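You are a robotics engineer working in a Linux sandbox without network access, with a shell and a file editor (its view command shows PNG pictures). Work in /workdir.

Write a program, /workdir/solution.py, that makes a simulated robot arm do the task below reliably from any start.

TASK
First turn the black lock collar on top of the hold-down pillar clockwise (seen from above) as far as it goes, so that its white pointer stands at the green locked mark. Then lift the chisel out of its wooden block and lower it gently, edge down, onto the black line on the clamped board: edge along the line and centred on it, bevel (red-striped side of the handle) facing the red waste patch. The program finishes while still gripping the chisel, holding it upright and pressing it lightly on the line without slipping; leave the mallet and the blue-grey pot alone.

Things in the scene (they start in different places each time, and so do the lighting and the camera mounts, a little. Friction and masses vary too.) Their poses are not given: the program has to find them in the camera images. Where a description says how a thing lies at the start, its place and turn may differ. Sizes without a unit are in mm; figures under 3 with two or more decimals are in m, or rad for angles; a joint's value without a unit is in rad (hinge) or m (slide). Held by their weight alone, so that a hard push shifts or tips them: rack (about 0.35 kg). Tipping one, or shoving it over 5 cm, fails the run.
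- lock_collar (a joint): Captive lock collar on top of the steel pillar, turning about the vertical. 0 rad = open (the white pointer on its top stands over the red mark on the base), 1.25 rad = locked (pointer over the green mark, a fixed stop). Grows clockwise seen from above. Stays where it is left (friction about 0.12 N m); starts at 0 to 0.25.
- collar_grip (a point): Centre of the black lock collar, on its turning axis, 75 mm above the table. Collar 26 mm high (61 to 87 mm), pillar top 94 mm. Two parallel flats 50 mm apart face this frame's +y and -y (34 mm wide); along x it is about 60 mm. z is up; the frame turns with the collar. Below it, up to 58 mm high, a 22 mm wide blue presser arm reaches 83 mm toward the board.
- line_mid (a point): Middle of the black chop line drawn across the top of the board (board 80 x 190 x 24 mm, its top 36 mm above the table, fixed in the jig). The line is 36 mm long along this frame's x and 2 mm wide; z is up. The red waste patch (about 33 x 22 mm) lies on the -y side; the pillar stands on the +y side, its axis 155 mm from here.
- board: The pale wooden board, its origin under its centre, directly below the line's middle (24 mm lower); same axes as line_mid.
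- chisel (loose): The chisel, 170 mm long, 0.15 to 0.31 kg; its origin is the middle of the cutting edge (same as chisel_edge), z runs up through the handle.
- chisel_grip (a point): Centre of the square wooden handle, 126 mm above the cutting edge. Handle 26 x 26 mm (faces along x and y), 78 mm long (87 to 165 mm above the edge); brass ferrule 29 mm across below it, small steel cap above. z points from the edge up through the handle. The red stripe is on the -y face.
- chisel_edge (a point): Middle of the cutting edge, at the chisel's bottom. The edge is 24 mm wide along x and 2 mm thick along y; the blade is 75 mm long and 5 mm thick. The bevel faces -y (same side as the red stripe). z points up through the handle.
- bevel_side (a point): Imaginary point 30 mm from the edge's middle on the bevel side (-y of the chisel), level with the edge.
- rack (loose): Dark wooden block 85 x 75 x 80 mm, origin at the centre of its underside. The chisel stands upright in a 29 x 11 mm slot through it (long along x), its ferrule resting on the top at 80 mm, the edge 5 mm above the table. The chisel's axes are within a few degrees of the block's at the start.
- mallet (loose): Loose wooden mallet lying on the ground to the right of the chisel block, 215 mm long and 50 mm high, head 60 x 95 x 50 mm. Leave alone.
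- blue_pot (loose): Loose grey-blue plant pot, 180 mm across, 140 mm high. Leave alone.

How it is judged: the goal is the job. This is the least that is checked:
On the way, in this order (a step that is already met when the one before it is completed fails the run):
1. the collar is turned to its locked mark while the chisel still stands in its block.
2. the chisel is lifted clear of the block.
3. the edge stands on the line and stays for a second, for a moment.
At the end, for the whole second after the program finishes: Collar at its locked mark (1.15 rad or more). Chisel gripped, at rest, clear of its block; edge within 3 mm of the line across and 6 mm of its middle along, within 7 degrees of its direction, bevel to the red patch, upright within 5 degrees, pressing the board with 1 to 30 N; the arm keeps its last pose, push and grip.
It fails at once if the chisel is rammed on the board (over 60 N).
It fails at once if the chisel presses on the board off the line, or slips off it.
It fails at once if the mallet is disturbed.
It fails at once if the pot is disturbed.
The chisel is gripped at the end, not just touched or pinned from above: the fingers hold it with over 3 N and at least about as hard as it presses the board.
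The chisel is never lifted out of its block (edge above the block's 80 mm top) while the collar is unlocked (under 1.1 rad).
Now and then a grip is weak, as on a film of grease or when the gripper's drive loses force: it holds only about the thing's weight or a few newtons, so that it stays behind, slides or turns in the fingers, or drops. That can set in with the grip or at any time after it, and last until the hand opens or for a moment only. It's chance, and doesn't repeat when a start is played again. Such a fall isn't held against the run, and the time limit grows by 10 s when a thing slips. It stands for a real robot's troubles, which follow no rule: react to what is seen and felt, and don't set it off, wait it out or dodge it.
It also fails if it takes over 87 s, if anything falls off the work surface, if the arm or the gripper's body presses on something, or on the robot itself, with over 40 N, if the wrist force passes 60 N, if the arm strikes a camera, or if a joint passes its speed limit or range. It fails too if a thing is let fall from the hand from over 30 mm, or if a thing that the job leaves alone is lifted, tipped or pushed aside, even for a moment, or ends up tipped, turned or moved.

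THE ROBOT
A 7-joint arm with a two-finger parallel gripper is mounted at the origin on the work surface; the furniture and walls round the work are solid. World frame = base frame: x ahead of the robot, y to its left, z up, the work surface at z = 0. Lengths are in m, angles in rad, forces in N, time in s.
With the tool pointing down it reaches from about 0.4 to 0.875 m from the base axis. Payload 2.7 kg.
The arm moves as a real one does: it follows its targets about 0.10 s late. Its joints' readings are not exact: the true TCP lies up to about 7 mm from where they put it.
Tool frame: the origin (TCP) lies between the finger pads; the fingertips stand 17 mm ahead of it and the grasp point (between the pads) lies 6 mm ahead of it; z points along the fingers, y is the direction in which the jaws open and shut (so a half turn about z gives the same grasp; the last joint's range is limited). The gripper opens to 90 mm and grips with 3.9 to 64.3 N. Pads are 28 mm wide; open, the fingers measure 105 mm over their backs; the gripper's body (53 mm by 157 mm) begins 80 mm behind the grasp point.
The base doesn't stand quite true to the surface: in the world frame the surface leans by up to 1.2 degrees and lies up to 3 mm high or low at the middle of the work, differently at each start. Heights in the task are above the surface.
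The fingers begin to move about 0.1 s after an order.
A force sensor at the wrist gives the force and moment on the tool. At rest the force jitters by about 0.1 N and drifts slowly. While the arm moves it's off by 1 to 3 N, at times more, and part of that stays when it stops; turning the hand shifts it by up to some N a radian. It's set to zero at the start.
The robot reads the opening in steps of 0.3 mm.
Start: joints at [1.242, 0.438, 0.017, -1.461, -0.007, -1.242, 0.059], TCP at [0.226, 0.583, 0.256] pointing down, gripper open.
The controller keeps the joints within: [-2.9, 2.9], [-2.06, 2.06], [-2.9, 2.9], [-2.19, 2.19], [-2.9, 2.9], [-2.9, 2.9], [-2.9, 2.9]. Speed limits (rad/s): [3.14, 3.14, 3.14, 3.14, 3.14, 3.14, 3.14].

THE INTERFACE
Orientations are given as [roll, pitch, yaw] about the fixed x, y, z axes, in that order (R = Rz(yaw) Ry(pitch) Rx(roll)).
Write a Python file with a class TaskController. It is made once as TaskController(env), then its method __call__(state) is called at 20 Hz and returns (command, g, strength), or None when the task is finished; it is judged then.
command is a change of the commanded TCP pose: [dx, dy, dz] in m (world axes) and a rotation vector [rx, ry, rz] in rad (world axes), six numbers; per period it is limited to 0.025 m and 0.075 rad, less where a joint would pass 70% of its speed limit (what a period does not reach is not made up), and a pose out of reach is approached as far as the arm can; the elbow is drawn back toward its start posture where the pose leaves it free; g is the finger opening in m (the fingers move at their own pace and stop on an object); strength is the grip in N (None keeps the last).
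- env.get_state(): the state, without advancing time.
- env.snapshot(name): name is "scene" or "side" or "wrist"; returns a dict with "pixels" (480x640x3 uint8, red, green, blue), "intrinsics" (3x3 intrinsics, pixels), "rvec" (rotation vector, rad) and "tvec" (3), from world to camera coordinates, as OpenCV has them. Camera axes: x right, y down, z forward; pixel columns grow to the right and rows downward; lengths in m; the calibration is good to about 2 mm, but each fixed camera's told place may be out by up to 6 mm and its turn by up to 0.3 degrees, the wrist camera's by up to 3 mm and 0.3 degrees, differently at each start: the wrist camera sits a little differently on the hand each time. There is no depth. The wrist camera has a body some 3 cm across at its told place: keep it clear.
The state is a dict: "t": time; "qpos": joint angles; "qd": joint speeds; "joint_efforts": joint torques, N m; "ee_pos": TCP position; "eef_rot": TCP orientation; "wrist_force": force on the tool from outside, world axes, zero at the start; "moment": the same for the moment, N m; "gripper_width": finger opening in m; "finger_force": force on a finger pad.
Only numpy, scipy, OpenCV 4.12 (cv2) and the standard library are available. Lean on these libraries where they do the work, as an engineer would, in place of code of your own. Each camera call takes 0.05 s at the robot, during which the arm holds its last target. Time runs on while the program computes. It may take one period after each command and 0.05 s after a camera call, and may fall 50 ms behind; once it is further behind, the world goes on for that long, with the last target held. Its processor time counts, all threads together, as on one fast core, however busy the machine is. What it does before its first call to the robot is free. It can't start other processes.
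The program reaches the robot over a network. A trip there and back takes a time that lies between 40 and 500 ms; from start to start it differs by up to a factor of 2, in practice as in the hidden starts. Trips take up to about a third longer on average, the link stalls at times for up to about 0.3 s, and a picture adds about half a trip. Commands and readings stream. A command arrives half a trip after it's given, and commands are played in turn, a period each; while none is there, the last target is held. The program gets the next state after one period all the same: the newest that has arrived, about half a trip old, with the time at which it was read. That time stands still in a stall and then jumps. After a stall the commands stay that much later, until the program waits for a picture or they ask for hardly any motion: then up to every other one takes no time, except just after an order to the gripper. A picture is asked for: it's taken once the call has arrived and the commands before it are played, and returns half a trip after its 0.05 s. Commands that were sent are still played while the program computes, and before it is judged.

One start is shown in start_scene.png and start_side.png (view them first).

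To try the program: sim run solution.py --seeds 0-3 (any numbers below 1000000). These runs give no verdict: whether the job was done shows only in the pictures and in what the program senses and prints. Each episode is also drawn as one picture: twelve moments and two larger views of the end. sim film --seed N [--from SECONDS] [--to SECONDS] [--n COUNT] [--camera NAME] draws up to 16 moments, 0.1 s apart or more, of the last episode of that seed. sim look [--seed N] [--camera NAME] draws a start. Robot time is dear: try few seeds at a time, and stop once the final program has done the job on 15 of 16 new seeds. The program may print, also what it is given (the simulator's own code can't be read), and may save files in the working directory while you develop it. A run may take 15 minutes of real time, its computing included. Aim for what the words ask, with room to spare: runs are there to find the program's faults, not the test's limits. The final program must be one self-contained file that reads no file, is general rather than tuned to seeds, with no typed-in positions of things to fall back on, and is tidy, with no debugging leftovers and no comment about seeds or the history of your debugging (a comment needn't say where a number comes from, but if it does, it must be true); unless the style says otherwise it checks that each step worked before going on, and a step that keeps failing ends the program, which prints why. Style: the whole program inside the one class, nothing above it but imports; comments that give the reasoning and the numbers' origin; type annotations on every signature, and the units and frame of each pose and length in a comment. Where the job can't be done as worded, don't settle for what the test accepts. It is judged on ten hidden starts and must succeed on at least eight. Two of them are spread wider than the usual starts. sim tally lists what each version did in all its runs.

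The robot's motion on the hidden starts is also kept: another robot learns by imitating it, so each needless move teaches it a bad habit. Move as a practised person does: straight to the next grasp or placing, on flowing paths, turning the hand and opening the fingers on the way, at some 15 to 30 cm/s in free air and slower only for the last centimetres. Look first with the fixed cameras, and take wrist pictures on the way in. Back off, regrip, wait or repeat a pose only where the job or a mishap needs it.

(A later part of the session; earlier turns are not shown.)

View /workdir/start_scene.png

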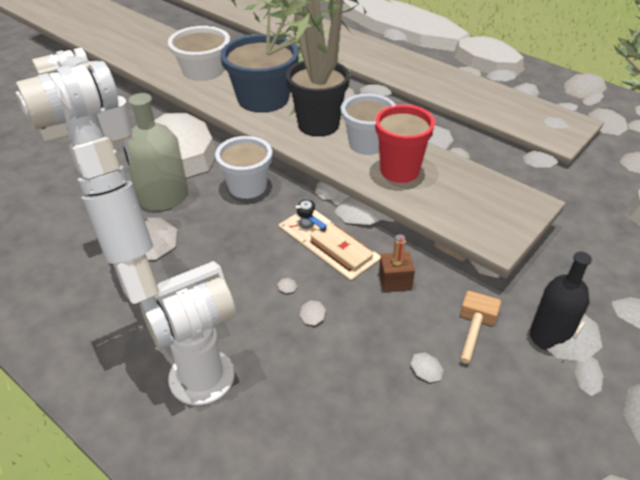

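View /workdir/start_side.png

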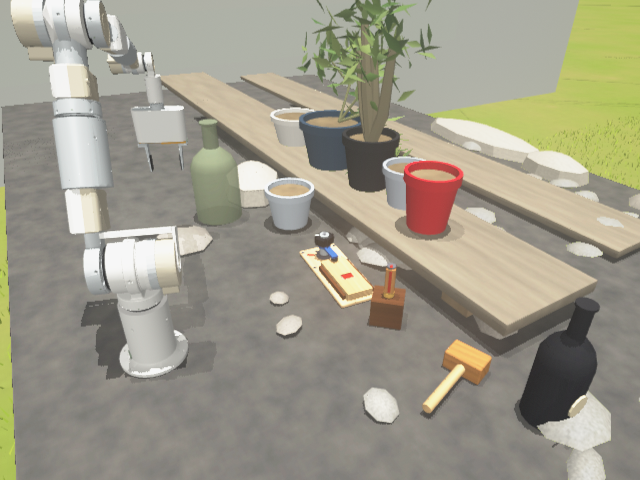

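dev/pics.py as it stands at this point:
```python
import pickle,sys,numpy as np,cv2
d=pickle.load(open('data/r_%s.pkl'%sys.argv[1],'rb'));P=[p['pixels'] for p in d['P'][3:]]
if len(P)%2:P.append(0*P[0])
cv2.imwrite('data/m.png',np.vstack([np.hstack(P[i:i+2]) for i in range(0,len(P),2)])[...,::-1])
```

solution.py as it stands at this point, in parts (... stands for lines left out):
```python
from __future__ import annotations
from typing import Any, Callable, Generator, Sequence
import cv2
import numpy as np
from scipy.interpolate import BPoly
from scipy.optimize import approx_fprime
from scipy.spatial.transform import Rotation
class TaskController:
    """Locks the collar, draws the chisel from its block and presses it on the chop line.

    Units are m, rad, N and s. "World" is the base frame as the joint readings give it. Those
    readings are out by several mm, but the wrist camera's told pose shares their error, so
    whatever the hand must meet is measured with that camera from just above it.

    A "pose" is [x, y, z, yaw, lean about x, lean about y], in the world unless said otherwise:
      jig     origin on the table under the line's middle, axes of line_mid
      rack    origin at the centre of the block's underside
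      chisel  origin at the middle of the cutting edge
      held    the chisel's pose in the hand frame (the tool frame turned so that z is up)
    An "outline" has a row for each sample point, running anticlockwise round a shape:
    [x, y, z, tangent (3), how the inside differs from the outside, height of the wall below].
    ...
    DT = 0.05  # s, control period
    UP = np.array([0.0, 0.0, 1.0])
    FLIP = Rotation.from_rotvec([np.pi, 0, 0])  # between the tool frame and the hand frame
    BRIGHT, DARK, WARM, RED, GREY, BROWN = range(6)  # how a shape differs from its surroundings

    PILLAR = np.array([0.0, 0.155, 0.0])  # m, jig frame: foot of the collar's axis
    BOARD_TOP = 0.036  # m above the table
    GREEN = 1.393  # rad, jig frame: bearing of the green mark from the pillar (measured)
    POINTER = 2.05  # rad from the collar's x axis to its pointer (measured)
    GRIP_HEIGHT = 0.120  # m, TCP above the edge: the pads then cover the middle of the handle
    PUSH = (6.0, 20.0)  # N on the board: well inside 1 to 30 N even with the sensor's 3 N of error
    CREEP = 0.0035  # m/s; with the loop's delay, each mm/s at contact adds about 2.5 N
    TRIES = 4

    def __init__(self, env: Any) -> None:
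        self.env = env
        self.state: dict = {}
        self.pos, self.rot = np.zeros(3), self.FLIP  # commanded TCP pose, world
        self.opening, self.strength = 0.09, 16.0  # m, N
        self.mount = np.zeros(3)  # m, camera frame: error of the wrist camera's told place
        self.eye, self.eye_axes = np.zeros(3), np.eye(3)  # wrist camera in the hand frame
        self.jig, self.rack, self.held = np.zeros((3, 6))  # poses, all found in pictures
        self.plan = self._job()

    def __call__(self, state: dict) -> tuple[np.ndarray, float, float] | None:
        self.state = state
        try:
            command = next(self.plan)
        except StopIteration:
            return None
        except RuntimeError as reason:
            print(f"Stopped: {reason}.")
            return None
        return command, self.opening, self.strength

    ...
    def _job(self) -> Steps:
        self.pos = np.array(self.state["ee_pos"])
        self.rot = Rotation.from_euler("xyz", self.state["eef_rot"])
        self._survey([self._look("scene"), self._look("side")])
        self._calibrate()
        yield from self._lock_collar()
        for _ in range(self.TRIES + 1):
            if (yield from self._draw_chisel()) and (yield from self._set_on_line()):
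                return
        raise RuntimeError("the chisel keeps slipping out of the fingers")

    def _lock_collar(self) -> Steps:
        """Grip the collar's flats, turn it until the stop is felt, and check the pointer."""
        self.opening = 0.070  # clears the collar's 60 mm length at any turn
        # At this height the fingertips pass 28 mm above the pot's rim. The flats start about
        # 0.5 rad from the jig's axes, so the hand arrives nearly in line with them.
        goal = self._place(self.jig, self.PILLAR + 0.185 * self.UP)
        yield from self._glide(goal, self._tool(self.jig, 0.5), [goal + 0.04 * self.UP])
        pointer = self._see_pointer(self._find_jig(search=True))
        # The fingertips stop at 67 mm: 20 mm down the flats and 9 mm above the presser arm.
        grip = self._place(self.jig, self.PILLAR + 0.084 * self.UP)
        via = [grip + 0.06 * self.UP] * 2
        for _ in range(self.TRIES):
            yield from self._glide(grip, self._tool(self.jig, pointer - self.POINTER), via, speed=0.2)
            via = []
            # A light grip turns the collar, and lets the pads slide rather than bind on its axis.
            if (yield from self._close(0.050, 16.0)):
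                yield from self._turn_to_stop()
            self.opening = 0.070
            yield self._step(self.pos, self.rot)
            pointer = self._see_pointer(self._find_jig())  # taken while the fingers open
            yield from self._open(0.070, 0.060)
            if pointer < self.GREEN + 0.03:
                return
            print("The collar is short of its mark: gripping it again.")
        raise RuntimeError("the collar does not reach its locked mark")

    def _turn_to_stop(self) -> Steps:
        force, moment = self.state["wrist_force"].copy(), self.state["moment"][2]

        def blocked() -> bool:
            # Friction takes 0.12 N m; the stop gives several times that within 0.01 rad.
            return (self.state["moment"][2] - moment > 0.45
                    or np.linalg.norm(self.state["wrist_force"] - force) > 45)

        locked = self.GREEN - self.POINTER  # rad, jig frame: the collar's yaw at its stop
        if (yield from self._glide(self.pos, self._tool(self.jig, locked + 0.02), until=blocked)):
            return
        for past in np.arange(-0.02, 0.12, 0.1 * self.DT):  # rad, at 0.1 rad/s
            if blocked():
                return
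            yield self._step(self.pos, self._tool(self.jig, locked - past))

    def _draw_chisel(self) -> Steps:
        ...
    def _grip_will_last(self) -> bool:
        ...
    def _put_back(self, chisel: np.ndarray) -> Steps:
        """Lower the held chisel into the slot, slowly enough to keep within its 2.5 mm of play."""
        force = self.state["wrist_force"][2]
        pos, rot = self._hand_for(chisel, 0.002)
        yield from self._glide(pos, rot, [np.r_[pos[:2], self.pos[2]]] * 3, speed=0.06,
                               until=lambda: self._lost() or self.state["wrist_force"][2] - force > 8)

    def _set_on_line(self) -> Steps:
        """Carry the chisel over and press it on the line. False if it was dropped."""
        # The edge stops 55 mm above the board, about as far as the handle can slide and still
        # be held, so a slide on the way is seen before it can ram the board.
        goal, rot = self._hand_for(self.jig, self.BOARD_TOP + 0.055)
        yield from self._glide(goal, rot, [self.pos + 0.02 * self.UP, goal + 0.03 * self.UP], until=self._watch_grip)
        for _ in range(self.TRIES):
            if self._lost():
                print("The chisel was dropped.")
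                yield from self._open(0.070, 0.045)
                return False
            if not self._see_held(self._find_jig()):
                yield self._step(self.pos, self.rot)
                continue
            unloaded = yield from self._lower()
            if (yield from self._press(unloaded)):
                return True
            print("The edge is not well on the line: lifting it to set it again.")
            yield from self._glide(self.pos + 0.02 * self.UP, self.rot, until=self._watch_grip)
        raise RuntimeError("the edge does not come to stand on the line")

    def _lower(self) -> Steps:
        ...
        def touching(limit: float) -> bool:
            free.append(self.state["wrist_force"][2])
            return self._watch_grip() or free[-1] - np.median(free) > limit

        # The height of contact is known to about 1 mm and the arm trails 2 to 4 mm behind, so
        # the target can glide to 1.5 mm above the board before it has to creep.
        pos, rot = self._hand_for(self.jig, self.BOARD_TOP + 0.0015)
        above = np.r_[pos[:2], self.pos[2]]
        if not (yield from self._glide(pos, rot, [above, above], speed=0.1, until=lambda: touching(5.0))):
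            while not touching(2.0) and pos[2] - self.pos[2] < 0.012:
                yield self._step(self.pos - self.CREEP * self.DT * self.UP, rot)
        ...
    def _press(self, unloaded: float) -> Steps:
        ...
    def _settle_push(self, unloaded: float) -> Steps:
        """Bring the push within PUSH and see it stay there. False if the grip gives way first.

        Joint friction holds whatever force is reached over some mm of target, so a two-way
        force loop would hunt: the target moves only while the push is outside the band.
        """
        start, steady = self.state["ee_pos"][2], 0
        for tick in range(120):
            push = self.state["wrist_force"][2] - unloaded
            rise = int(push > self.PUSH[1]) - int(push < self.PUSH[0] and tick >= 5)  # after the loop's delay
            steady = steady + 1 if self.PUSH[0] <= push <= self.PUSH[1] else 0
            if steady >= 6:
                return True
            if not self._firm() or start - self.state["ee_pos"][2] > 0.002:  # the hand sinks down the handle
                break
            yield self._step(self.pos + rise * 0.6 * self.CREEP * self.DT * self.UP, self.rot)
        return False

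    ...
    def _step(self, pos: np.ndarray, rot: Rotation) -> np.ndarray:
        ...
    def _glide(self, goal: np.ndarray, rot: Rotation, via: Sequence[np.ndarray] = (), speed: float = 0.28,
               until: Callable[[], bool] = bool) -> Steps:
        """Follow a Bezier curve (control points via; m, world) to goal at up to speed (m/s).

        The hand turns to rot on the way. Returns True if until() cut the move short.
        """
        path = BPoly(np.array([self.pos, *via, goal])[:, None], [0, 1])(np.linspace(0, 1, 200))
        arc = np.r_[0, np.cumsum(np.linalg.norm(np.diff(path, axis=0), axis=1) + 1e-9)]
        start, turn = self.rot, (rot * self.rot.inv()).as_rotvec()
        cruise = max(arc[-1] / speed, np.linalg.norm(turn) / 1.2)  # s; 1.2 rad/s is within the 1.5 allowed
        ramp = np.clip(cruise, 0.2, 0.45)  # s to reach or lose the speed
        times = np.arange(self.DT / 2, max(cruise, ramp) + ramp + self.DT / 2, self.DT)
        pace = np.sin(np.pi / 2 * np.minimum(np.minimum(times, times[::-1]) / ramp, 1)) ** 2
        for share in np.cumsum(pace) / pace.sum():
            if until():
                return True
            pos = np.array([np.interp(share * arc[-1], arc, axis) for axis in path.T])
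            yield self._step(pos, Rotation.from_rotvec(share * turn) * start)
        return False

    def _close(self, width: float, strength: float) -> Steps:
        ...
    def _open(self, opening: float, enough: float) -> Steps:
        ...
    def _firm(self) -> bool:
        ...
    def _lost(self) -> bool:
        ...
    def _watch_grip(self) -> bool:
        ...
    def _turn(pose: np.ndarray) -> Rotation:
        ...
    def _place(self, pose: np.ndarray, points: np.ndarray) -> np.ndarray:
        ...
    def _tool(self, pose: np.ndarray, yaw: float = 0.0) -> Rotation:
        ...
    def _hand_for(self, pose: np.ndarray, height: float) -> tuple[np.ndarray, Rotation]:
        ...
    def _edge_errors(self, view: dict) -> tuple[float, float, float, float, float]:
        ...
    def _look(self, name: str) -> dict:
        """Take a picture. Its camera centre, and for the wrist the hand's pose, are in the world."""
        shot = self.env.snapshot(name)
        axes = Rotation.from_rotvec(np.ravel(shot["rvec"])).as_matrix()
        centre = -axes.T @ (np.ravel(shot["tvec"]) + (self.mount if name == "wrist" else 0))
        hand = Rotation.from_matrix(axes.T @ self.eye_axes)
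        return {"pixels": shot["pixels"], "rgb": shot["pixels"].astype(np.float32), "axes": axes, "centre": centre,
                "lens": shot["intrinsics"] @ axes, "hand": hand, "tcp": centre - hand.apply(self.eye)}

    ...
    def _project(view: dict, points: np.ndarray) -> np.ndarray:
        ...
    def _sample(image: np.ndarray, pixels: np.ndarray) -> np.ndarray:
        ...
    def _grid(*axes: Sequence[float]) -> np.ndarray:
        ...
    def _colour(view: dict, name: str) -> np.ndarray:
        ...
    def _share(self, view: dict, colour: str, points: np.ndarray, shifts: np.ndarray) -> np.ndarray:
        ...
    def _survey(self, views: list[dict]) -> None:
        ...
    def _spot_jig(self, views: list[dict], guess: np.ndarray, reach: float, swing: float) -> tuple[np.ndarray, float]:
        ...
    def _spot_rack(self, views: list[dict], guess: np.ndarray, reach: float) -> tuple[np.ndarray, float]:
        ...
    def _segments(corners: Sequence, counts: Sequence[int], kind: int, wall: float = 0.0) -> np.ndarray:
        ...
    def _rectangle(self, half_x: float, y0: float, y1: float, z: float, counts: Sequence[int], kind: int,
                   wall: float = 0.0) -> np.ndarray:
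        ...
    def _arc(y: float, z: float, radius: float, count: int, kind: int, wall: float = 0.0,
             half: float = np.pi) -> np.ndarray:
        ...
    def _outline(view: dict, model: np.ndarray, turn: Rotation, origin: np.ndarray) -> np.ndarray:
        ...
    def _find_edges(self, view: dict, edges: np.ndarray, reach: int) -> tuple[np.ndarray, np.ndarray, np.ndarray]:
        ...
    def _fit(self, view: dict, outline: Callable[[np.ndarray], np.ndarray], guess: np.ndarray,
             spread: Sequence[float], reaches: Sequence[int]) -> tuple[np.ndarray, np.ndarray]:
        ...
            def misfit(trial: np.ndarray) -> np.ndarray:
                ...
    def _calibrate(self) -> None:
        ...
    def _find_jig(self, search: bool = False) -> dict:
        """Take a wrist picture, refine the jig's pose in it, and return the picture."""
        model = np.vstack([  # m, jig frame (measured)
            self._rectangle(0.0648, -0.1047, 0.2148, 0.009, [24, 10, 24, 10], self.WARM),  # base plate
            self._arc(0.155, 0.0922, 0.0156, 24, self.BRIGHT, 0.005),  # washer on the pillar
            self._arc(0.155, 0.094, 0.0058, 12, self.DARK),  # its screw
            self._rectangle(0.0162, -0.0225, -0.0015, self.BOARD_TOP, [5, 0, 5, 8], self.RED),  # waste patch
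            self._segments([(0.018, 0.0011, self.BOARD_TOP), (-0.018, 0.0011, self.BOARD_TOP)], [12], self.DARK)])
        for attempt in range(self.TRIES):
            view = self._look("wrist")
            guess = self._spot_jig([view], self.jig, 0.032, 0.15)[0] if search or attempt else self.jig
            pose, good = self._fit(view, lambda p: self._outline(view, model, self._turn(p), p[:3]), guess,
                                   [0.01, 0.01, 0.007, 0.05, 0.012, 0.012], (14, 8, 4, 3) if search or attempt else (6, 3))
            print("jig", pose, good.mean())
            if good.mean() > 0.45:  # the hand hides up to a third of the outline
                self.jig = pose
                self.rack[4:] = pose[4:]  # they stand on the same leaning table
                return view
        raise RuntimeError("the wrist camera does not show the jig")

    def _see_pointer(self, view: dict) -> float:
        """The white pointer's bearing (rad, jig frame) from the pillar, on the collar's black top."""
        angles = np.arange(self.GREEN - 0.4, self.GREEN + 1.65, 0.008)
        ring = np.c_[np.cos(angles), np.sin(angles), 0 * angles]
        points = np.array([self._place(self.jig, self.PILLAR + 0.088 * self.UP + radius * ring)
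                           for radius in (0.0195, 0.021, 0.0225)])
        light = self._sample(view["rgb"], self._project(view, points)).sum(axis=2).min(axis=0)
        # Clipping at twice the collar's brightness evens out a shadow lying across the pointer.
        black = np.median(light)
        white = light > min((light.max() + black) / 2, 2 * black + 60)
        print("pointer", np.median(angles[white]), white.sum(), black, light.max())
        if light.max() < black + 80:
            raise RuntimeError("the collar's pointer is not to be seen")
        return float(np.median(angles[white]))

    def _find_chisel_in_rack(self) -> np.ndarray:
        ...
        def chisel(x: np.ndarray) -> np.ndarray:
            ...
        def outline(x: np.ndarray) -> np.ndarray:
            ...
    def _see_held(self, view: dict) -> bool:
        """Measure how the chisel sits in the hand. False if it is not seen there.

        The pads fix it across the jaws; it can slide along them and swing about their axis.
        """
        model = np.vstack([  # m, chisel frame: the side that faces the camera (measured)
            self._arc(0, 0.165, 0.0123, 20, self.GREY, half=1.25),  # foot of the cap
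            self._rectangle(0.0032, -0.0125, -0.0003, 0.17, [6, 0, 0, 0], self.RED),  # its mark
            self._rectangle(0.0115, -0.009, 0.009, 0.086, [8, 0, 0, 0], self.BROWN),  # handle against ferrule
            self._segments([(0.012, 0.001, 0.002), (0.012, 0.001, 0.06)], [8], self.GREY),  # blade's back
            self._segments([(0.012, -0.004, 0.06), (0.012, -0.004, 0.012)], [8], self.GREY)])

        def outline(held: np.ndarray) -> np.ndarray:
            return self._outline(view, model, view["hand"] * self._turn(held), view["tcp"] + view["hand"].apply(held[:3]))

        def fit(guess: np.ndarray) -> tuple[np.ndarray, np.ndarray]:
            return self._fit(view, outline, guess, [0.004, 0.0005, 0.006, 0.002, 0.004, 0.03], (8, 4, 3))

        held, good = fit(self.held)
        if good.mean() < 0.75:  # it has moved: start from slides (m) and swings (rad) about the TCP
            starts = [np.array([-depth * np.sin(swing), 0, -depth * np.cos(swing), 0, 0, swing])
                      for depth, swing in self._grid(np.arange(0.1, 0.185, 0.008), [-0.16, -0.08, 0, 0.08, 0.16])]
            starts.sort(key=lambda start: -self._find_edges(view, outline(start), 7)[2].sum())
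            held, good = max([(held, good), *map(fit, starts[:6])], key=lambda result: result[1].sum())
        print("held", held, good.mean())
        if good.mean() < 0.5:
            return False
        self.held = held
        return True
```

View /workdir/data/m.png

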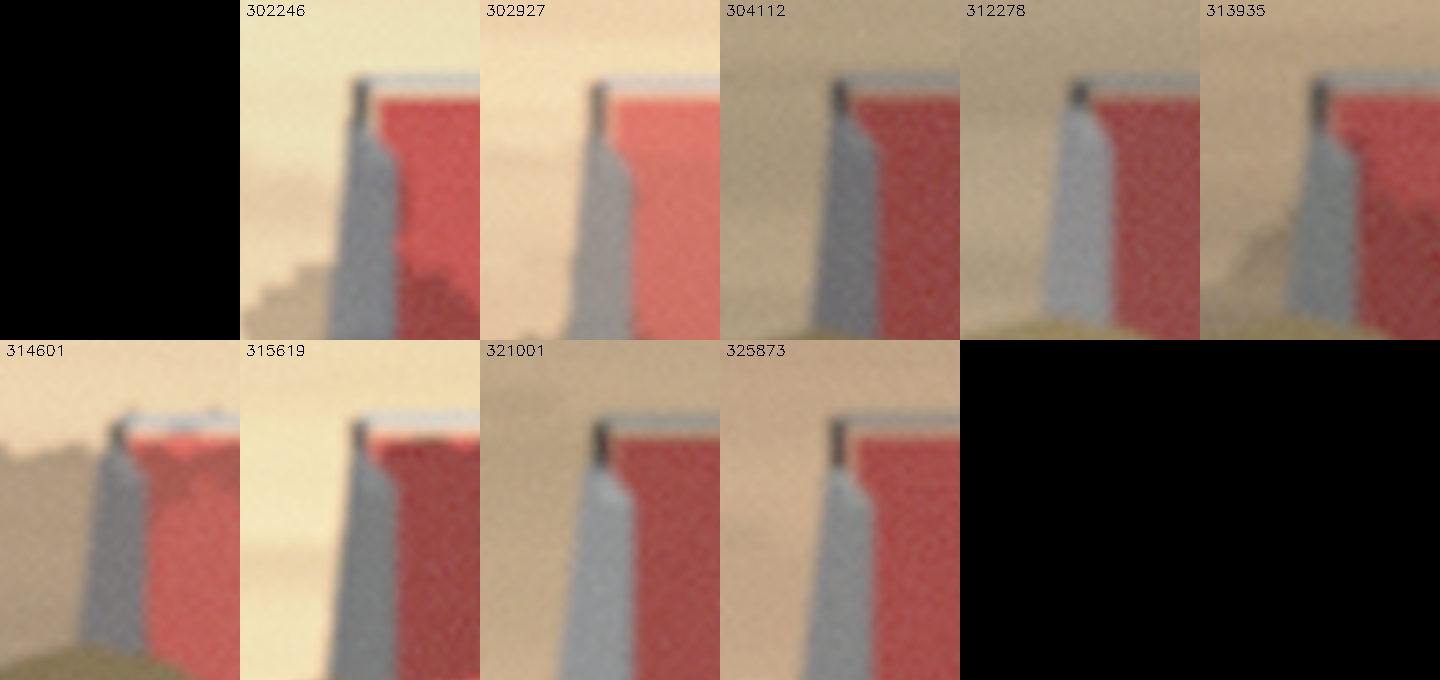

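```bash
cd /workdir; cp solution.py dev/v3_debug.py; python3 - <<'E'
import re
s=open('solution.py').read()
def rep(a,b):
    global s
    assert s.count(a)==1,(a,s.count(a))
    s=s.replace(a,b)
s=re.sub(r'^ +print\("(errors|survey|pads|jig|pointer|rack|held)",.*\n','',s,flags=re.M)
rep("self._rectangle(0.0115,","self._rectangle(0.0112,")
rep('''        self.state: dict = {}
''','''        self.state: dict = {"t": -1.0}
        self.fresh = True  # False while the link stalls and the readings stand still
''')
rep('''        self.state = state
        try:''','''        self.fresh, self.state = state["t"] > self.state["t"], state
        try:''')
rep('''        shot = self.env.snapshot(name)
''','''        shot = self.env.snapshot(name)
        self.state = self.env.get_state()
''')
rep('''        for past in np.arange(-0.02, 0.12, 0.1 * self.DT):  # rad, at 0.1 rad/s
            if blocked():
                return
            yield self._step(self.pos, self._tool(self.jig, locked - past))
''','''        yaw = locked + 0.02
        while not blocked() and yaw > locked - 0.12:
            yaw -= self.fresh * 0.1 * self.DT  # 0.1 rad/s, and never blind
            yield self._step(self.pos, self._tool(self.jig, yaw))
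''')
rep("self.pos - self.CREEP * self.DT * self.UP, rot)","self.pos - self.fresh * self.CREEP * self.DT * self.UP, rot)")
rep("self.pos + rise * 0.6","self.pos + self.fresh * rise * 0.6")
rep("PUSH = (6.0, 20.0)  # N on the board: well inside","PUSH = (6.0, 22.0)  # N on the board: inside")
rep('''        force = self.state["wrist_force"][2]
        pos, rot = self._hand_for(chisel, 0.002)''','''        if not self._see_held(self._look("wrist")):
            self.strength = 12.0  # if the ferrule meets the block early, the handle slides and nothing rams
        force = self.state["wrist_force"][2]
        pos, rot = self._hand_for(chisel, 0.002)''')
rep('''            yield self._step(self.pos, self.rot)
            if pressing and self._firm() and self.state["wrist_force"][2] - unloaded > self.PUSH[0] - 2:
                return True
''','''            push = self.state["wrist_force"][2] - unloaded
            if pressing and self._firm() and self.PUSH[0] - 2 < push < self.PUSH[1] + 2:
                print(f"Done: the edge is {across * 1e3:.1f} mm across and {along * 1e3:.1f} mm along the line, "
                      f"turned {np.degrees(turn):.1f} and leaning {np.degrees(lean):.1f} degrees, "
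                      f"pressing with {push:.0f} N.")
                return True
''')
rep('''            if not self._see_held(self._find_jig()):
                yield self._step(self.pos, self.rot)
                continue
''','''            if not self._see_held(self._find_jig()):
                continue
''')
rep("until: Callable[[], bool] = bool)","until: Callable[[], bool] = lambda: False)")
rep('''        self._survey([self._look("scene"), self._look("side")])
''','''        self._survey([self._look("scene"), self._look("side")])
''')
rep('''    A "pose" is [x, y, z,''','''    Bare positions (goal, grip, pos, via) are TCP targets in the world.
    A "pose" is [x, y, z,''')
rep("(14, 8, 4, 3) if search or attempt else (6, 3))","(14, 8, 4, 3) if rough else (6, 3))")
rep('''            guess = self._spot_jig([view], self.jig, 0.032, 0.15)[0] if search or attempt else self.jig
''','''            rough = search or attempt > 0
            guess = self._spot_jig([view], self.jig, 0.032, 0.15)[0] if rough else self.jig
''')
rep("# Clipping at twice the collar's brightness evens out a shadow lying across the pointer.","# Capping the threshold keeps the shaded half of a pointer that lies partly in the sun.")
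rep('''    def _turn_to_stop(self) -> Steps:
''','''    def _turn_to_stop(self) -> Steps:
        """Turn the gripped collar clockwise: briskly to just short of its stop, then by feel."""
''')
open('solution.py','w').write(s)
E
awk 'length>120' solution.py; grep -n print solution.py; sim run solution.py --seeds 100-107
```

```text
            return self._outline(view, model, view["hand"] * self._turn(held), view["tcp"] + view["hand"].apply(held[:3]))
66:            print(f"Stopped: {reason}.")
106:            print("The collar is short of its mark: gripping it again.")
140:            print("The grip on the handle is weak: gripping again.")
150:        print("The chisel slipped on the way up: gripping it again in its block.")
185:                print("The chisel was dropped.")
193:            print("The edge is not well on the line: lifting it to set it again.")
227:                print(f"Done: the edge is {across * 1e3:.1f} mm across and {along * 1e3:.1f} mm along the line, "
232:            print("The handle slides in the fingers: gripping it again where it stands.")
seed 100: ran (18.27 s, 0.12 s of it while the program computed)
  peaks (forces smoothed over 0.04 s; joint_speed as a share of its limit): {'wrist_N': 28.91, 'joint_speed': 0.38}
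  printed:
    Done: the edge is 0.7 mm across and 0.5 mm along the line, turned -0.0 and leaning 0.0 degrees, pressing with 9 N.
seed 101: ran (17.73 s, 0.12 s of it while the program computed)
  peaks (forces smoothed over 0.04 s; joint_speed as a share of its limit): {'wrist_N': 13.95, 'joint_speed': 0.42}
  printed:
    Done: the edge is 0.6 mm across and 0.2 mm along the line, turned 0.0 and leaning 0.1 degrees, pressing with 10 N.
seed 102: ran (19.22 s, 0.12 s of it while the program computed)
  peaks (forces smoothed over 0.04 s; joint_speed as a share of its limit): {'wrist_N': 16.01, 'joint_speed': 0.47}
  printed:
    Done: the edge is 0.2 mm across and 0.8 mm along the line, turned 0.0 and leaning 0.1 degrees, pressing with 11 N.
seed 103: ran (18.06 s, 0.12 s of it while the program computed)
  peaks (forces smoothed over 0.04 s; joint_speed as a share of its limit): {'wrist_N': 14.28, 'joint_speed': 0.34}
  printed:
    Done: the edge is 0.5 mm across and -0.0 mm along the line, turned 0.0 and leaning 0.3 degrees, pressing with 10 N.
seed 104: ran (18.09 s, 0.12 s of it while the program computed)
  peaks (forces smoothed over 0.04 s; joint_speed as a share of its limit): {'wrist_N': 12.26, 'joint_speed': 0.34}
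  printed:
    Done: the edge is 0.5 mm across and 0.3 mm along the line, turned 0.1 and leaning 0.1 degrees, pressing with 9 N.
seed 105: ran (18.03 s, 0.12 s of it while the program computed)
  peaks (forces smoothed over 0.04 s; joint_speed as a share of its limit): {'wrist_N': 18.41, 'joint_speed': 0.34}
  printed:
    Done: the edge is 0.6 mm across and 0.5 mm along the line, turned 0.1 and leaning 0.3 degrees, pressing with 10 N.
seed 106: ran (18.58 s, 0.1 s of it while the program computed)
  peaks (forces smoothed over 0.04 s; joint_speed as a share of its limit): {'wrist_N': 16.1, 'joint_speed': 0.33}
  printed:
    Done: the edge is 0.2 mm across and 0.1 mm along the line, turned -0.0 and leaning 0.1 degrees, pressing with 10 N.
seed 107: ran (17.8 s, 0.12 s of it while the program computed)
  peaks (forces smoothed over 0.04 s; joint_speed as a share of its limit): {'wrist_N': 14.53, 'joint_speed': 0.33}
  printed:
    Done: the edge is 0.6 mm across and -0.4 mm along the line, turned 0.0 and leaning 0.2 degrees, pressing with 11 N.
seed 100 drawn, picture: /workdir/pics/film_40_100.png
seed 101 drawn, picture: /workdir/pics/film_40_101.png
seed 102 drawn, picture: /workdir/pics/film_40_102.png
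seed 103 drawn, picture: /workdir/pics/film_40_103.png
seed 104 drawn, picture: /workdir/pics/film_40_104.png
seed 105 drawn, picture: /workdir/pics/film_40_105.png
seed 106 drawn, picture: /workdir/pics/film_40_106.png
seed 107 drawn, picture: /workdir/pics/film_40_107.png
8 run
```

View /workdir/pics/film_40_100.png

```bash
cd /workdir; sim run solution.py --seeds 108-115
```

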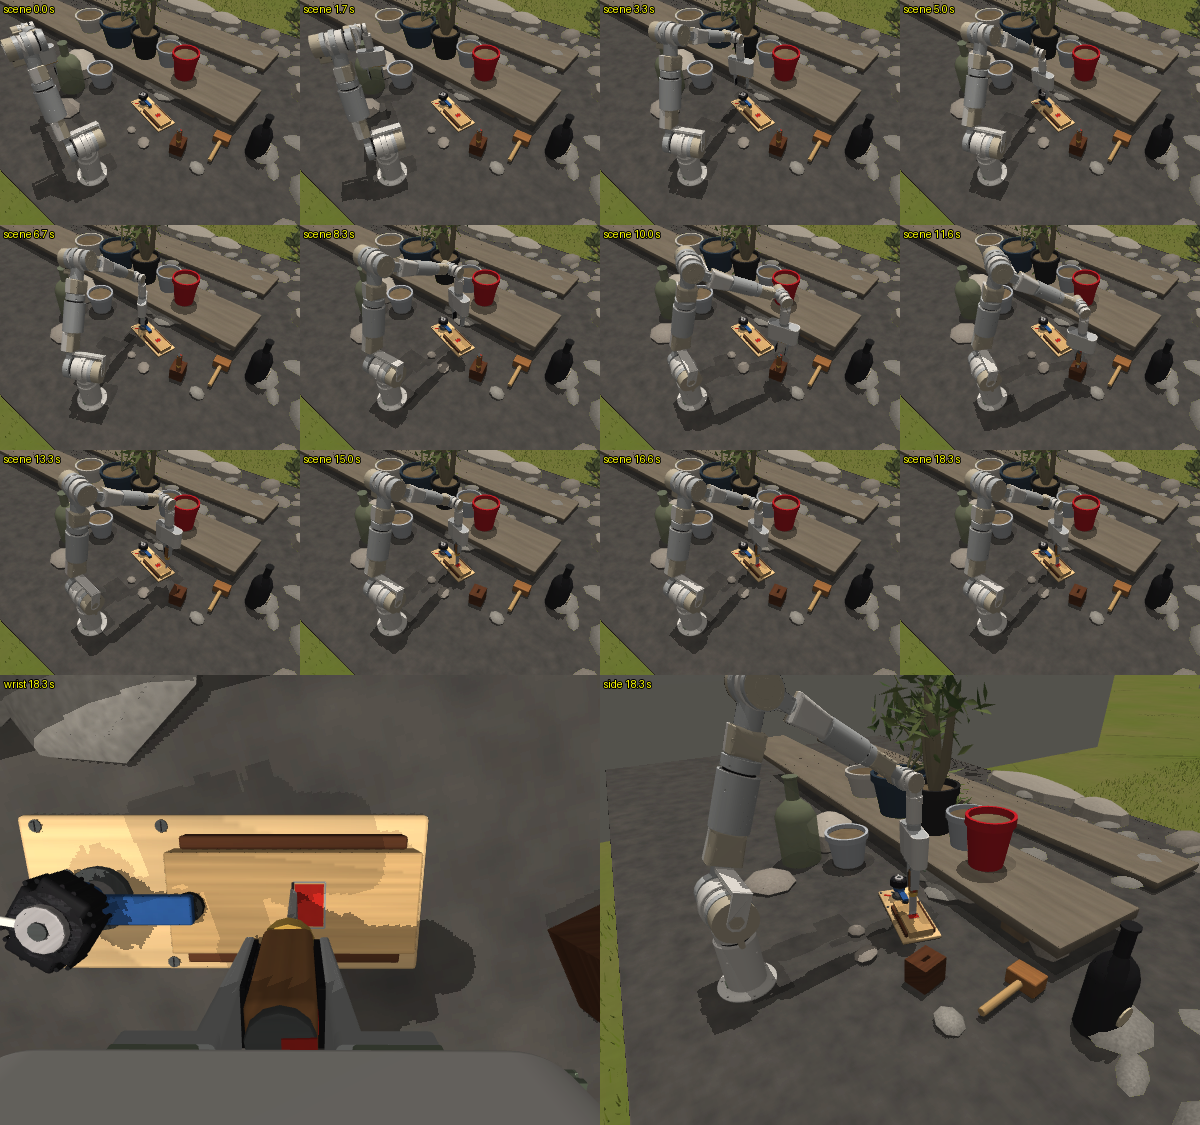

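```text
seed 108: ran (18.28 s, 0.12 s of it while the program computed)
  peaks (forces smoothed over 0.04 s; joint_speed as a share of its limit): {'wrist_N': 16.03, 'joint_speed': 0.39}
  printed:
    Done: the edge is 0.5 mm across and 0.2 mm along the line, turned 0.0 and leaning 0.1 degrees, pressing with 9 N.
seed 109: ran (18.67 s, 0.11 s of it while the program computed)
  peaks (forces smoothed over 0.04 s; joint_speed as a share of its limit): {'wrist_N': 14.28, 'joint_speed': 0.34}
  printed:
    Done: the edge is 0.4 mm across and -0.3 mm along the line, turned 0.1 and leaning 0.2 degrees, pressing with 16 N.
seed 110: ran (18.32 s, 0.09 s of it while the program computed)
  peaks (forces smoothed over 0.04 s; joint_speed as a share of its limit): {'wrist_N': 15.05, 'joint_speed': 0.33}
  printed:
    Done: the edge is 0.3 mm across and 0.3 mm along the line, turned 0.0 and leaning 0.1 degrees, pressing with 11 N.
seed 111: ran (18.53 s, 0.11 s of it while the program computed)
  peaks (forces smoothed over 0.04 s; joint_speed as a share of its limit): {'wrist_N': 12.8, 'joint_speed': 0.33}
  printed:
    Done: the edge is 0.3 mm across and 0.2 mm along the line, turned 0.0 and leaning 0.3 degrees, pressing with 9 N.
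seed 112: ran (20.37 s, 0.12 s of it while the program computed)
  peaks (forces smoothed over 0.04 s; joint_speed as a share of its limit): {'wrist_N': 12.71, 'joint_speed': 0.35}
  printed:
    Done: the edge is -0.3 mm across and -1.4 mm along the line, turned 0.0 and leaning 0.1 degrees, pressing with 8 N.
seed 113: ran (18.31 s, 0.12 s of it while the program computed)
  peaks (forces smoothed over 0.04 s; joint_speed as a share of its limit): {'wrist_N': 15.6, 'joint_speed': 0.34}
  printed:
    Done: the edge is -0.1 mm across and -0.1 mm along the line, turned 0.0 and leaning 0.1 degrees, pressing with 9 N.
seed 114: ran (18.32 s, 0.12 s of it while the program computed)
  peaks (forces smoothed over 0.04 s; joint_speed as a share of its limit): {'wrist_N': 14.62, 'joint_speed': 0.33}
  printed:
    Done: the edge is 0.3 mm across and -0.3 mm along the line, turned 0.0 and leaning 0.2 degrees, pressing with 12 N.
seed 115: ran (18.66 s, 0.11 s of it while the program computed)
  peaks (forces smoothed over 0.04 s; joint_speed as a share of its limit): {'wrist_N': 16.0, 'joint_speed': 0.33}
  printed:
    Done: the edge is 0.7 mm across and -0.3 mm along the line, turned 0.1 and leaning 0.1 degrees, pressing with 9 N.
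seed 108 drawn, picture: /workdir/pics/film_48_108.png
seed 109 drawn, picture: /workdir/pics/film_48_109.png
seed 110 drawn, picture: /workdir/pics/film_48_110.png
seed 111 drawn, picture: /workdir/pics/film_48_111.png
seed 112 drawn, picture: /workdir/pics/film_48_112.png
seed 113 drawn, picture: /workdir/pics/film_48_113.png
seed 114 drawn, picture: /workdir/pics/film_48_114.png
seed 115 drawn, picture: /workdir/pics/film_48_115.png
8 run
```

```bash
cd /workdir; python3 - <<'E'
import cv2,glob,numpy as np
fs=sorted(glob.glob('pics/film_4[08]_1??.png'))
t=[]
for f in fs:
    im=cv2.imread(f);a=im[800:1060,0:450];b=cv2.resize(im[790:1050,780:1130],(350,260));x=cv2.resize(np.hstack([a,b]),None,fx=.8,fy=.8,interpolation=cv2.INTER_AREA);cv2.putText(x,f[-7:-4],(5,15),0,.5,(255,255,255));t.append(x)
t+= [0*t[0]]*2
cv2.imwrite('data/m.png',np.vstack([np.hstack(t[i:i+3]) for i in range(0,18,3)]))
E
sim tally | tail -30; sed -n 1,260p solution.py
```

View /workdir/data/m.png

```text
version 1, dev/probe0.py: 2 runs, on seeds 0-1; peak wrist force 0 N, highest fall 0 mm, largest shift of a thing to be left alone 0 mm
version 2, dev/probe0.py: 10 runs, on seeds 2-11; peak wrist force 0 N, highest fall 0 mm, largest shift of a thing to be left alone 0 mm
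version 3, dev/probe1.py: 3 runs, on seeds 0-2; peak wrist force 2 N, highest fall 0 mm, largest shift of a thing to be left alone 0 mm
version 4, dev/run.py: 2 runs, on seeds 0-1; peak wrist force 24 N, highest fall 0 mm, largest shift of a thing to be left alone 0 mm
version 5, dev/run.py: 4 runs, on seeds 2-5; peak wrist force 22 N, highest fall 0 mm, largest shift of a thing to be left alone 0 mm
version 6, dev/run.py: 6 runs, on seeds 6-11; peak wrist force 29 N, highest fall 0 mm, largest shift of a thing to be left alone 0 mm
version 7, dev/run.py: 5 runs, on seeds 6-9,11; peak wrist force 26 N, highest fall 84 mm, largest shift of a thing to be left alone 0 mm
version 8, solution.py as it stands: 16 runs, on seeds 100-115; peak wrist force 29 N, highest fall 0 mm, largest shift of a thing to be left alone 0 mm
from __future__ import annotations

from typing import Any, Callable, Generator, Sequence

import cv2
import numpy as np
from scipy.interpolate import BPoly
from scipy.optimize import approx_fprime
from scipy.spatial.transform import Rotation


class TaskController:
    """Locks the collar, draws the chisel from its block and presses it on the chop line.

    Units are m, rad, N and s. "World" is the base frame as the joint readings give it. Those
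    readings are out by several mm, but the wrist camera's told pose shares their error, so
    whatever the hand must meet is measured with that camera from just above it.

    Bare positions (goal, grip, pos, via) are TCP targets in the world.
    A "pose" is [x, y, z, yaw, lean about x, lean about y], in the world unless said otherwise:
      jig     origin on the table under the line's middle, axes of line_mid
      rack    origin at the centre of the block's underside
      chisel  origin at the middle of the cutting edge
      held    the chisel's pose in the hand frame (the tool frame turned so that z is up)
    An "outline" has a row for each sample point, running anticlockwise round a shape:
    [x, y, z, tangent (3), how the inside differs from the outside, height of the wall below].
    Sizes are the task's, or were measured in wrist pictures where the task gives none.

    The job is a generator that yields one TCP increment for each control period.
    """

    Steps = Generator[np.ndarray, None, Any]

    DT = 0.05  # s, control period
    UP = np.array([0.0, 0.0, 1.0])
    FLIP = Rotation.from_rotvec([np.pi, 0, 0])  # between the tool frame and the hand frame
    BRIGHT, DARK, WARM, RED, GREY, BROWN = range(6)  # how a shape differs from its surroundings

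    PILLAR = np.array([0.0, 0.155, 0.0])  # m, jig frame: foot of the collar's axis
    BOARD_TOP = 0.036  # m above the table
    GREEN = 1.393  # rad, jig frame: bearing of the green mark from the pillar (measured)
    POINTER = 2.05  # rad from the collar's x axis to its pointer (measured)
    GRIP_HEIGHT = 0.120  # m, TCP above the edge: the pads then cover the middle of the handle
    PUSH = (6.0, 22.0)  # N on the board: inside 1 to 30 N even with the sensor's 3 N of error
    CREEP = 0.0035  # m/s; with the loop's delay, each mm/s at contact adds about 2.5 N
    TRIES = 4

    def __init__(self, env: Any) -> None:
        self.env = env
        self.state: dict = {"t": -1.0}
        self.fresh = True  # False while the link stalls and the readings stand still
        self.pos, self.rot = np.zeros(3), self.FLIP  # commanded TCP pose, world
        self.opening, self.strength = 0.09, 16.0  # m, N
        self.mount = np.zeros(3)  # m, camera frame: error of the wrist camera's told place
        self.eye, self.eye_axes = np.zeros(3), np.eye(3)  # wrist camera in the hand frame
        self.jig, self.rack, self.held = np.zeros((3, 6))  # poses, all found in pictures
        self.plan = self._job()

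    def __call__(self, state: dict) -> tuple[np.ndarray, float, float] | None:
        self.fresh, self.state = state["t"] > self.state["t"], state
        try:
            command = next(self.plan)
        except StopIteration:
            return None
        except RuntimeError as reason:
            print(f"Stopped: {reason}.")
            return None
        return command, self.opening, self.strength

    # ------------------------------------------------------------------ the job

    def _job(self) -> Steps:
        self.pos = np.array(self.state["ee_pos"])
        self.rot = Rotation.from_euler("xyz", self.state["eef_rot"])
        self._survey([self._look("scene"), self._look("side")])
        self._calibrate()
        yield from self._lock_collar()
        for _ in range(self.TRIES + 1):
            if (yield from self._draw_chisel()) and (yield from self._set_on_line()):
                return
        raise RuntimeError("the chisel keeps slipping out of the fingers")

    def _lock_collar(self) -> Steps:
        """Grip the collar's flats, turn it until the stop is felt, and check the pointer."""
        self.opening = 0.070  # clears the collar's 60 mm length at any turn
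        # At this height the fingertips pass 28 mm above the pot's rim. The flats start about
        # 0.5 rad from the jig's axes, so the hand arrives nearly in line with them.
        goal = self._place(self.jig, self.PILLAR + 0.185 * self.UP)
        yield from self._glide(goal, self._tool(self.jig, 0.5), [goal + 0.04 * self.UP])
        pointer = self._see_pointer(self._find_jig(search=True))
        # The fingertips stop at 67 mm: 20 mm down the flats and 9 mm above the presser arm.
        grip = self._place(self.jig, self.PILLAR + 0.084 * self.UP)
        via = [grip + 0.06 * self.UP] * 2
        for _ in range(self.TRIES):
            yield from self._glide(grip, self._tool(self.jig, pointer - self.POINTER), via, speed=0.2)
            via = []
            # A light grip turns the collar, and lets the pads slide rather than bind on its axis.
            if (yield from self._close(0.050, 16.0)):
                yield from self._turn_to_stop()
            self.opening = 0.070
            yield self._step(self.pos, self.rot)
            pointer = self._see_pointer(self._find_jig())  # taken while the fingers open
            yield from self._open(0.070, 0.060)
            if pointer < self.GREEN + 0.03:
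                return
            print("The collar is short of its mark: gripping it again.")
        raise RuntimeError("the collar does not reach its locked mark")

    def _turn_to_stop(self) -> Steps:
        """Turn the gripped collar clockwise: briskly to just short of its stop, then by feel."""
        force, moment = self.state["wrist_force"].copy(), self.state["moment"][2]

        def blocked() -> bool:
            # Friction takes 0.12 N m; the stop gives several times that within 0.01 rad.
            return (self.state["moment"][2] - moment > 0.45
                    or np.linalg.norm(self.state["wrist_force"] - force) > 45)

        locked = self.GREEN - self.POINTER  # rad, jig frame: the collar's yaw at its stop
        if (yield from self._glide(self.pos, self._tool(self.jig, locked + 0.02), until=blocked)):
            return
        yaw = locked + 0.02
        while not blocked() and yaw > locked - 0.12:
            yaw -= self.fresh * 0.1 * self.DT  # 0.1 rad/s, and never blind
            yield self._step(self.pos, self._tool(self.jig, yaw))

    def _draw_chisel(self) -> Steps:
        """Grip the chisel in its block and lift it clear. False if it slipped on the way up."""
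        # Rise straight off whatever is between the fingers, then arc over to 53 mm above the cap.
        goal = self._place(self.rack, 0.245 * self.UP)
        rise = np.r_[self.pos[:2], max(self.pos[2], goal[2] - 0.03)]
        yield from self._glide(goal, self._tool(self.rack), [rise, rise])
        chisel = self._find_chisel_in_rack()
        self.opening = 0.050
        self.held = np.array([0, 0, -self.GRIP_HEIGHT, 0, 0, 0])
        grip, rot = self._hand_for(chisel, 0.0)
        yield from self._glide(grip, rot, [grip + 0.09 * self.UP] * 2, speed=0.2)
        for _ in range(self.TRIES):
            if (yield from self._close(0.026, 40.0)):
                break
            print("The grip on the handle is weak: gripping again.")
            yield from self._open(0.050, 0.040)
        else:
            raise RuntimeError("the fingers do not get hold of the handle")
        # 75 mm draws the blade from the slot, and 25 mm more clears the block.
        yield from self._glide(*self._hand_for(chisel, 0.100), speed=0.16, until=self._watch_grip)
        if not self._lost() and self._grip_will_last():
            if self._hand_for(chisel, 0.095)[0][2] > self.pos[2]:  # make up for a slide that has ended
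                yield from self._glide(*self._hand_for(chisel, 0.100), speed=0.16, until=self._watch_grip)
            return True
        print("The chisel slipped on the way up: gripping it again in its block.")
        if not self._lost():
            yield from self._put_back(chisel)
        yield from self._open(0.070, 0.045)
        return False

    def _grip_will_last(self) -> bool:
        """Judge the grip while the slot is still below: firm, well down the handle, not sliding."""
        # m of slide allowed since the grip; if there was more, since the first picture.
        for limit in (0.004, 0.001):
            before = self.held
            seen = self._see_held(self._look("wrist"))
            if not self._firm() or -self.held[2] > self.GRIP_HEIGHT + 0.025:
                return False
            if seen and abs(self.held[2] - before[2]) < limit and abs(self.held[5] - before[5]) < 0.04:
                return True
        return False

    def _put_back(self, chisel: np.ndarray) -> Steps:
        """Lower the held chisel into the slot, slowly enough to keep within its 2.5 mm of play."""
        if not self._see_held(self._look("wrist")):
            self.strength = 12.0  # if the ferrule meets the block early, the handle slides and nothing rams
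        force = self.state["wrist_force"][2]
        pos, rot = self._hand_for(chisel, 0.002)
        yield from self._glide(pos, rot, [np.r_[pos[:2], self.pos[2]]] * 3, speed=0.06,
                               until=lambda: self._lost() or self.state["wrist_force"][2] - force > 8)

    def _set_on_line(self) -> Steps:
        """Carry the chisel over and press it on the line. False if it was dropped."""
        # The edge stops 55 mm above the board, about as far as the handle can slide and still
        # be held, so a slide on the way is seen before it can ram the board.
        goal, rot = self._hand_for(self.jig, self.BOARD_TOP + 0.055)
        yield from self._glide(goal, rot, [self.pos + 0.02 * self.UP, goal + 0.03 * self.UP], until=self._watch_grip)
        for _ in range(self.TRIES):
            if self._lost():
                print("The chisel was dropped.")
                yield from self._open(0.070, 0.045)
                return False
            if not self._see_held(self._find_jig()):
                continue
            unloaded = yield from self._lower()
            if (yield from self._press(unloaded)):
                return True
            print("The edge is not well on the line: lifting it to set it again.")
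            yield from self._glide(self.pos + 0.02 * self.UP, self.rot, until=self._watch_grip)
        raise RuntimeError("the edge does not come to stand on the line")

    def _lower(self) -> Steps:
        """Lower the edge until it touches the line. Returns the wrist's z force (N) before that."""
        free = [self.state["wrist_force"][2]]

        def touching(limit: float) -> bool:
            free.append(self.state["wrist_force"][2])
            return self._watch_grip() or free[-1] - np.median(free) > limit

        # The height of contact is known to about 1 mm and the arm trails 2 to 4 mm behind, so
        # the target can glide to 1.5 mm above the board before it has to creep.
        pos, rot = self._hand_for(self.jig, self.BOARD_TOP + 0.0015)
        above = np.r_[pos[:2], self.pos[2]]
        if not (yield from self._glide(pos, rot, [above, above], speed=0.1, until=lambda: touching(5.0))):
            while not touching(2.0) and pos[2] - self.pos[2] < 0.012:
                yield self._step(self.pos - self.fresh * self.CREEP * self.DT * self.UP, rot)
        return float(np.median(free))

    def _press(self, unloaded: float) -> Steps:
        """Settle the push, renewing a weak grip on the spot. True if the job is then seen done."""
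        for _ in range(self.TRIES):
            pressing = yield from self._settle_push(unloaded)
            view = self._find_jig()
            if self._lost() or not self._see_held(view):
                return False
            across, along, turn, lean, height = self._edge_errors(view)
            # Two thirds of the task's 3 mm, 6 mm, 7 degrees and 5 degrees.
            if abs(across) > 0.002 or abs(along) > 0.004 or abs(turn) > 0.08 or lean > 0.058 or height > 0.006:
                return False
            push = self.state["wrist_force"][2] - unloaded
            if pressing and self._firm() and self.PUSH[0] - 2 < push < self.PUSH[1] + 2:
                print(f"Done: the edge is {across * 1e3:.1f} mm across and {along * 1e3:.1f} mm along the line, "
                      f"turned {np.degrees(turn):.1f} and leaning {np.degrees(lean):.1f} degrees, "
                      f"pressing with {push:.0f} N.")
                return True
            # The board carries the chisel, and pads 4 mm off each face keep it from toppling.
            print("The handle slides in the fingers: gripping it again where it stands.")
            yield from self._open(0.034, 0.032)
            yield from self._close(0.026, 40.0)
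        raise RuntimeError("the grip stays too weak to press the chisel on the line")

    def _settle_push(self, unloaded: float) -> Steps:
        """Bring the push within PUSH and see it stay there. False if the grip gives way first.

        Joint friction holds whatever force is reached over some mm of target, so a two-way
        force loop would hunt: the target moves only while the push is outside the band.
        """
        start, steady = self.state["ee_pos"][2], 0
        for tick in range(120):
            push = self.state["wrist_force"][2] - unloaded
            rise = int(push > self.PUSH[1]) - int(push < self.PUSH[0] and tick >= 5)  # after the loop's delay
            steady = steady + 1 if self.PUSH[0] <= push <= self.PUSH[1] else 0
            if steady >= 6:
                return True
            if not self._firm() or start - self.state["ee_pos"][2] > 0.002:  # the hand sinks down the handle
                break
            yield self._step(self.pos + self.fresh * rise * 0.6 * self.CREEP * self.DT * self.UP, self.rot)
        return False

    # ------------------------------------------------------------------ motion and grip

    def _step(self, pos: np.ndarray, rot: Rotation) -> np.ndarray:
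        """The command that takes the TCP target to pos (m) and rot, both in the world."""
        command = np.r_[pos - self.pos, (rot * self.rot.inv()).as_rotvec()]
        self.pos, self.rot = np.array(pos), rot
```

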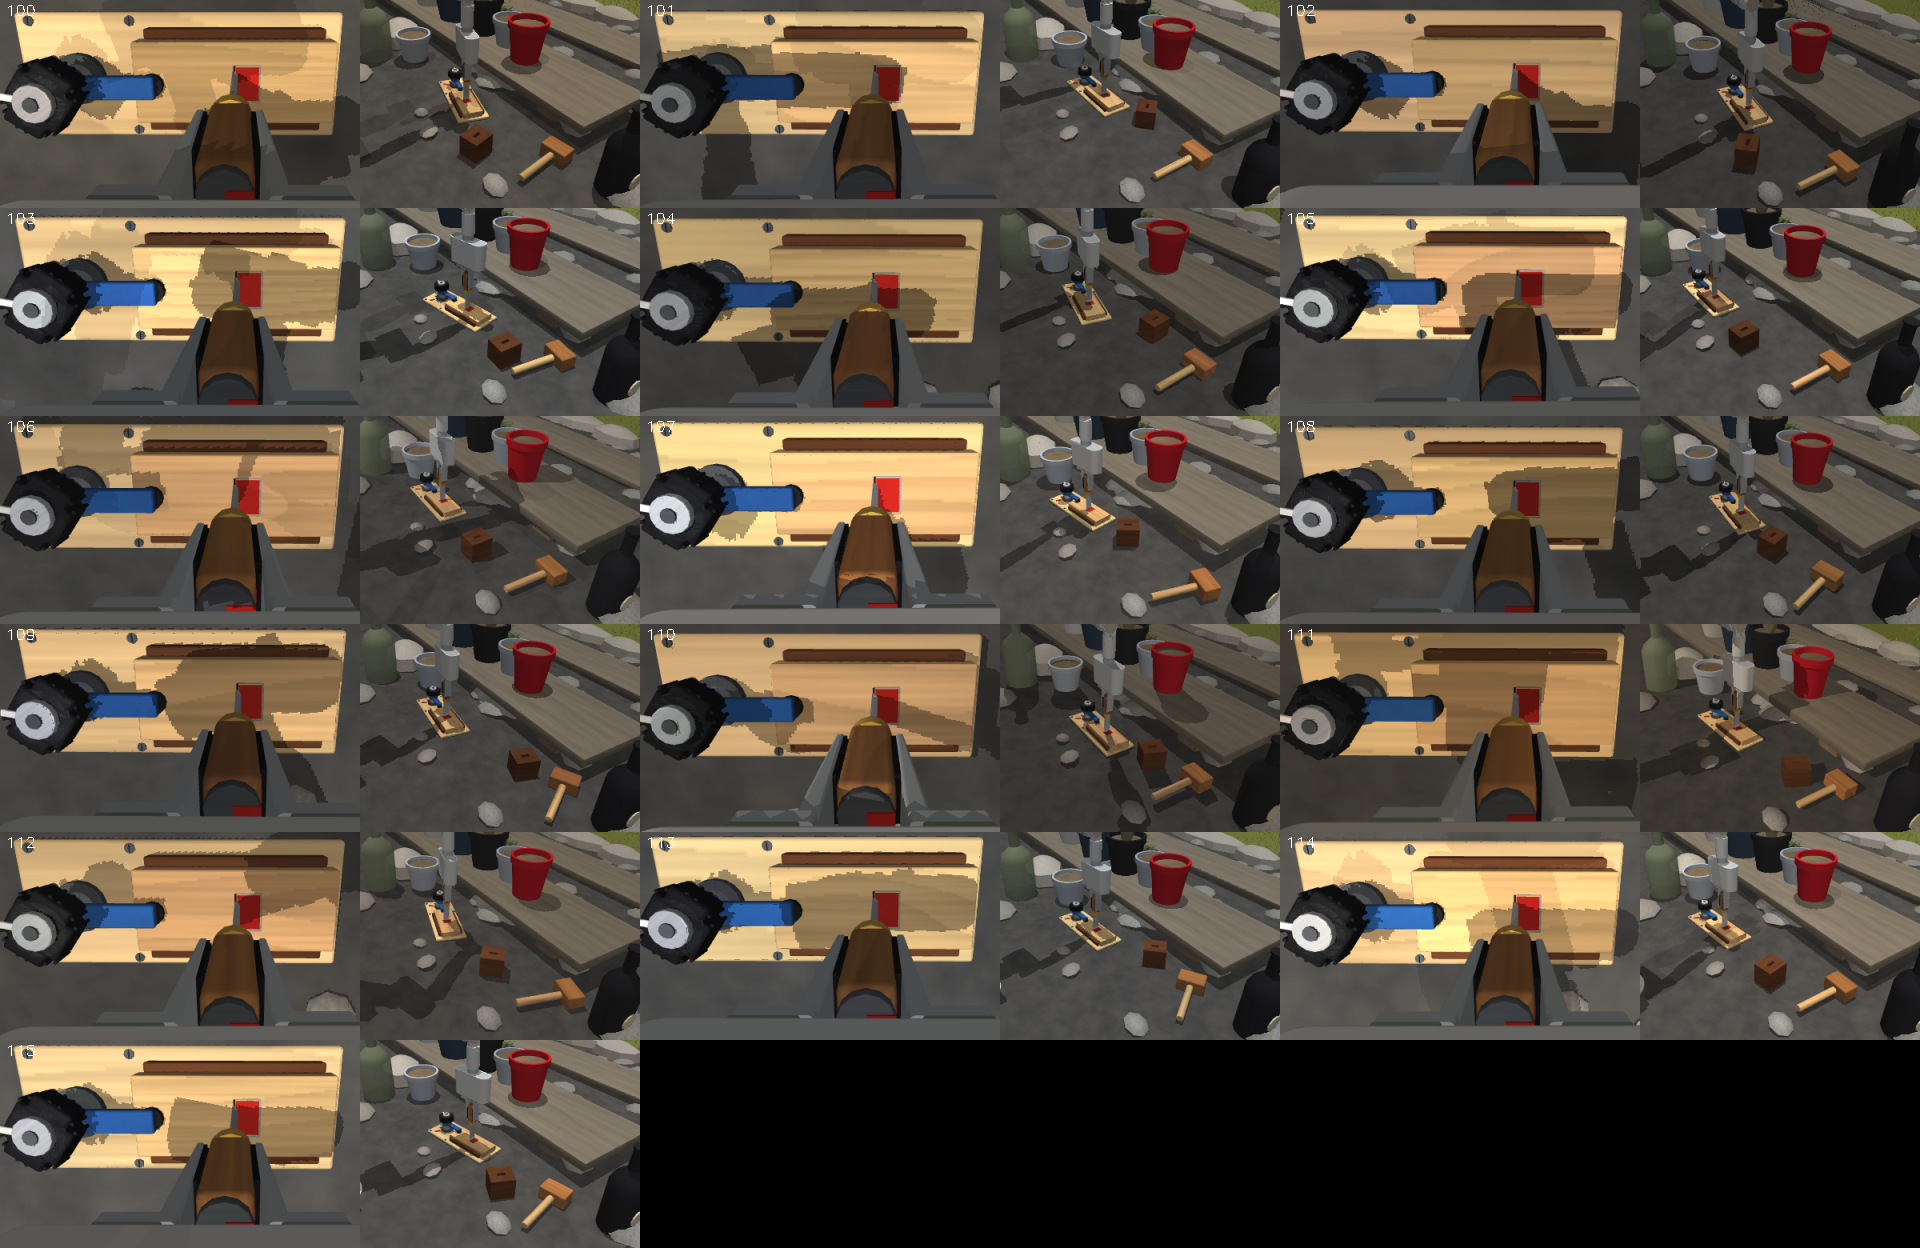

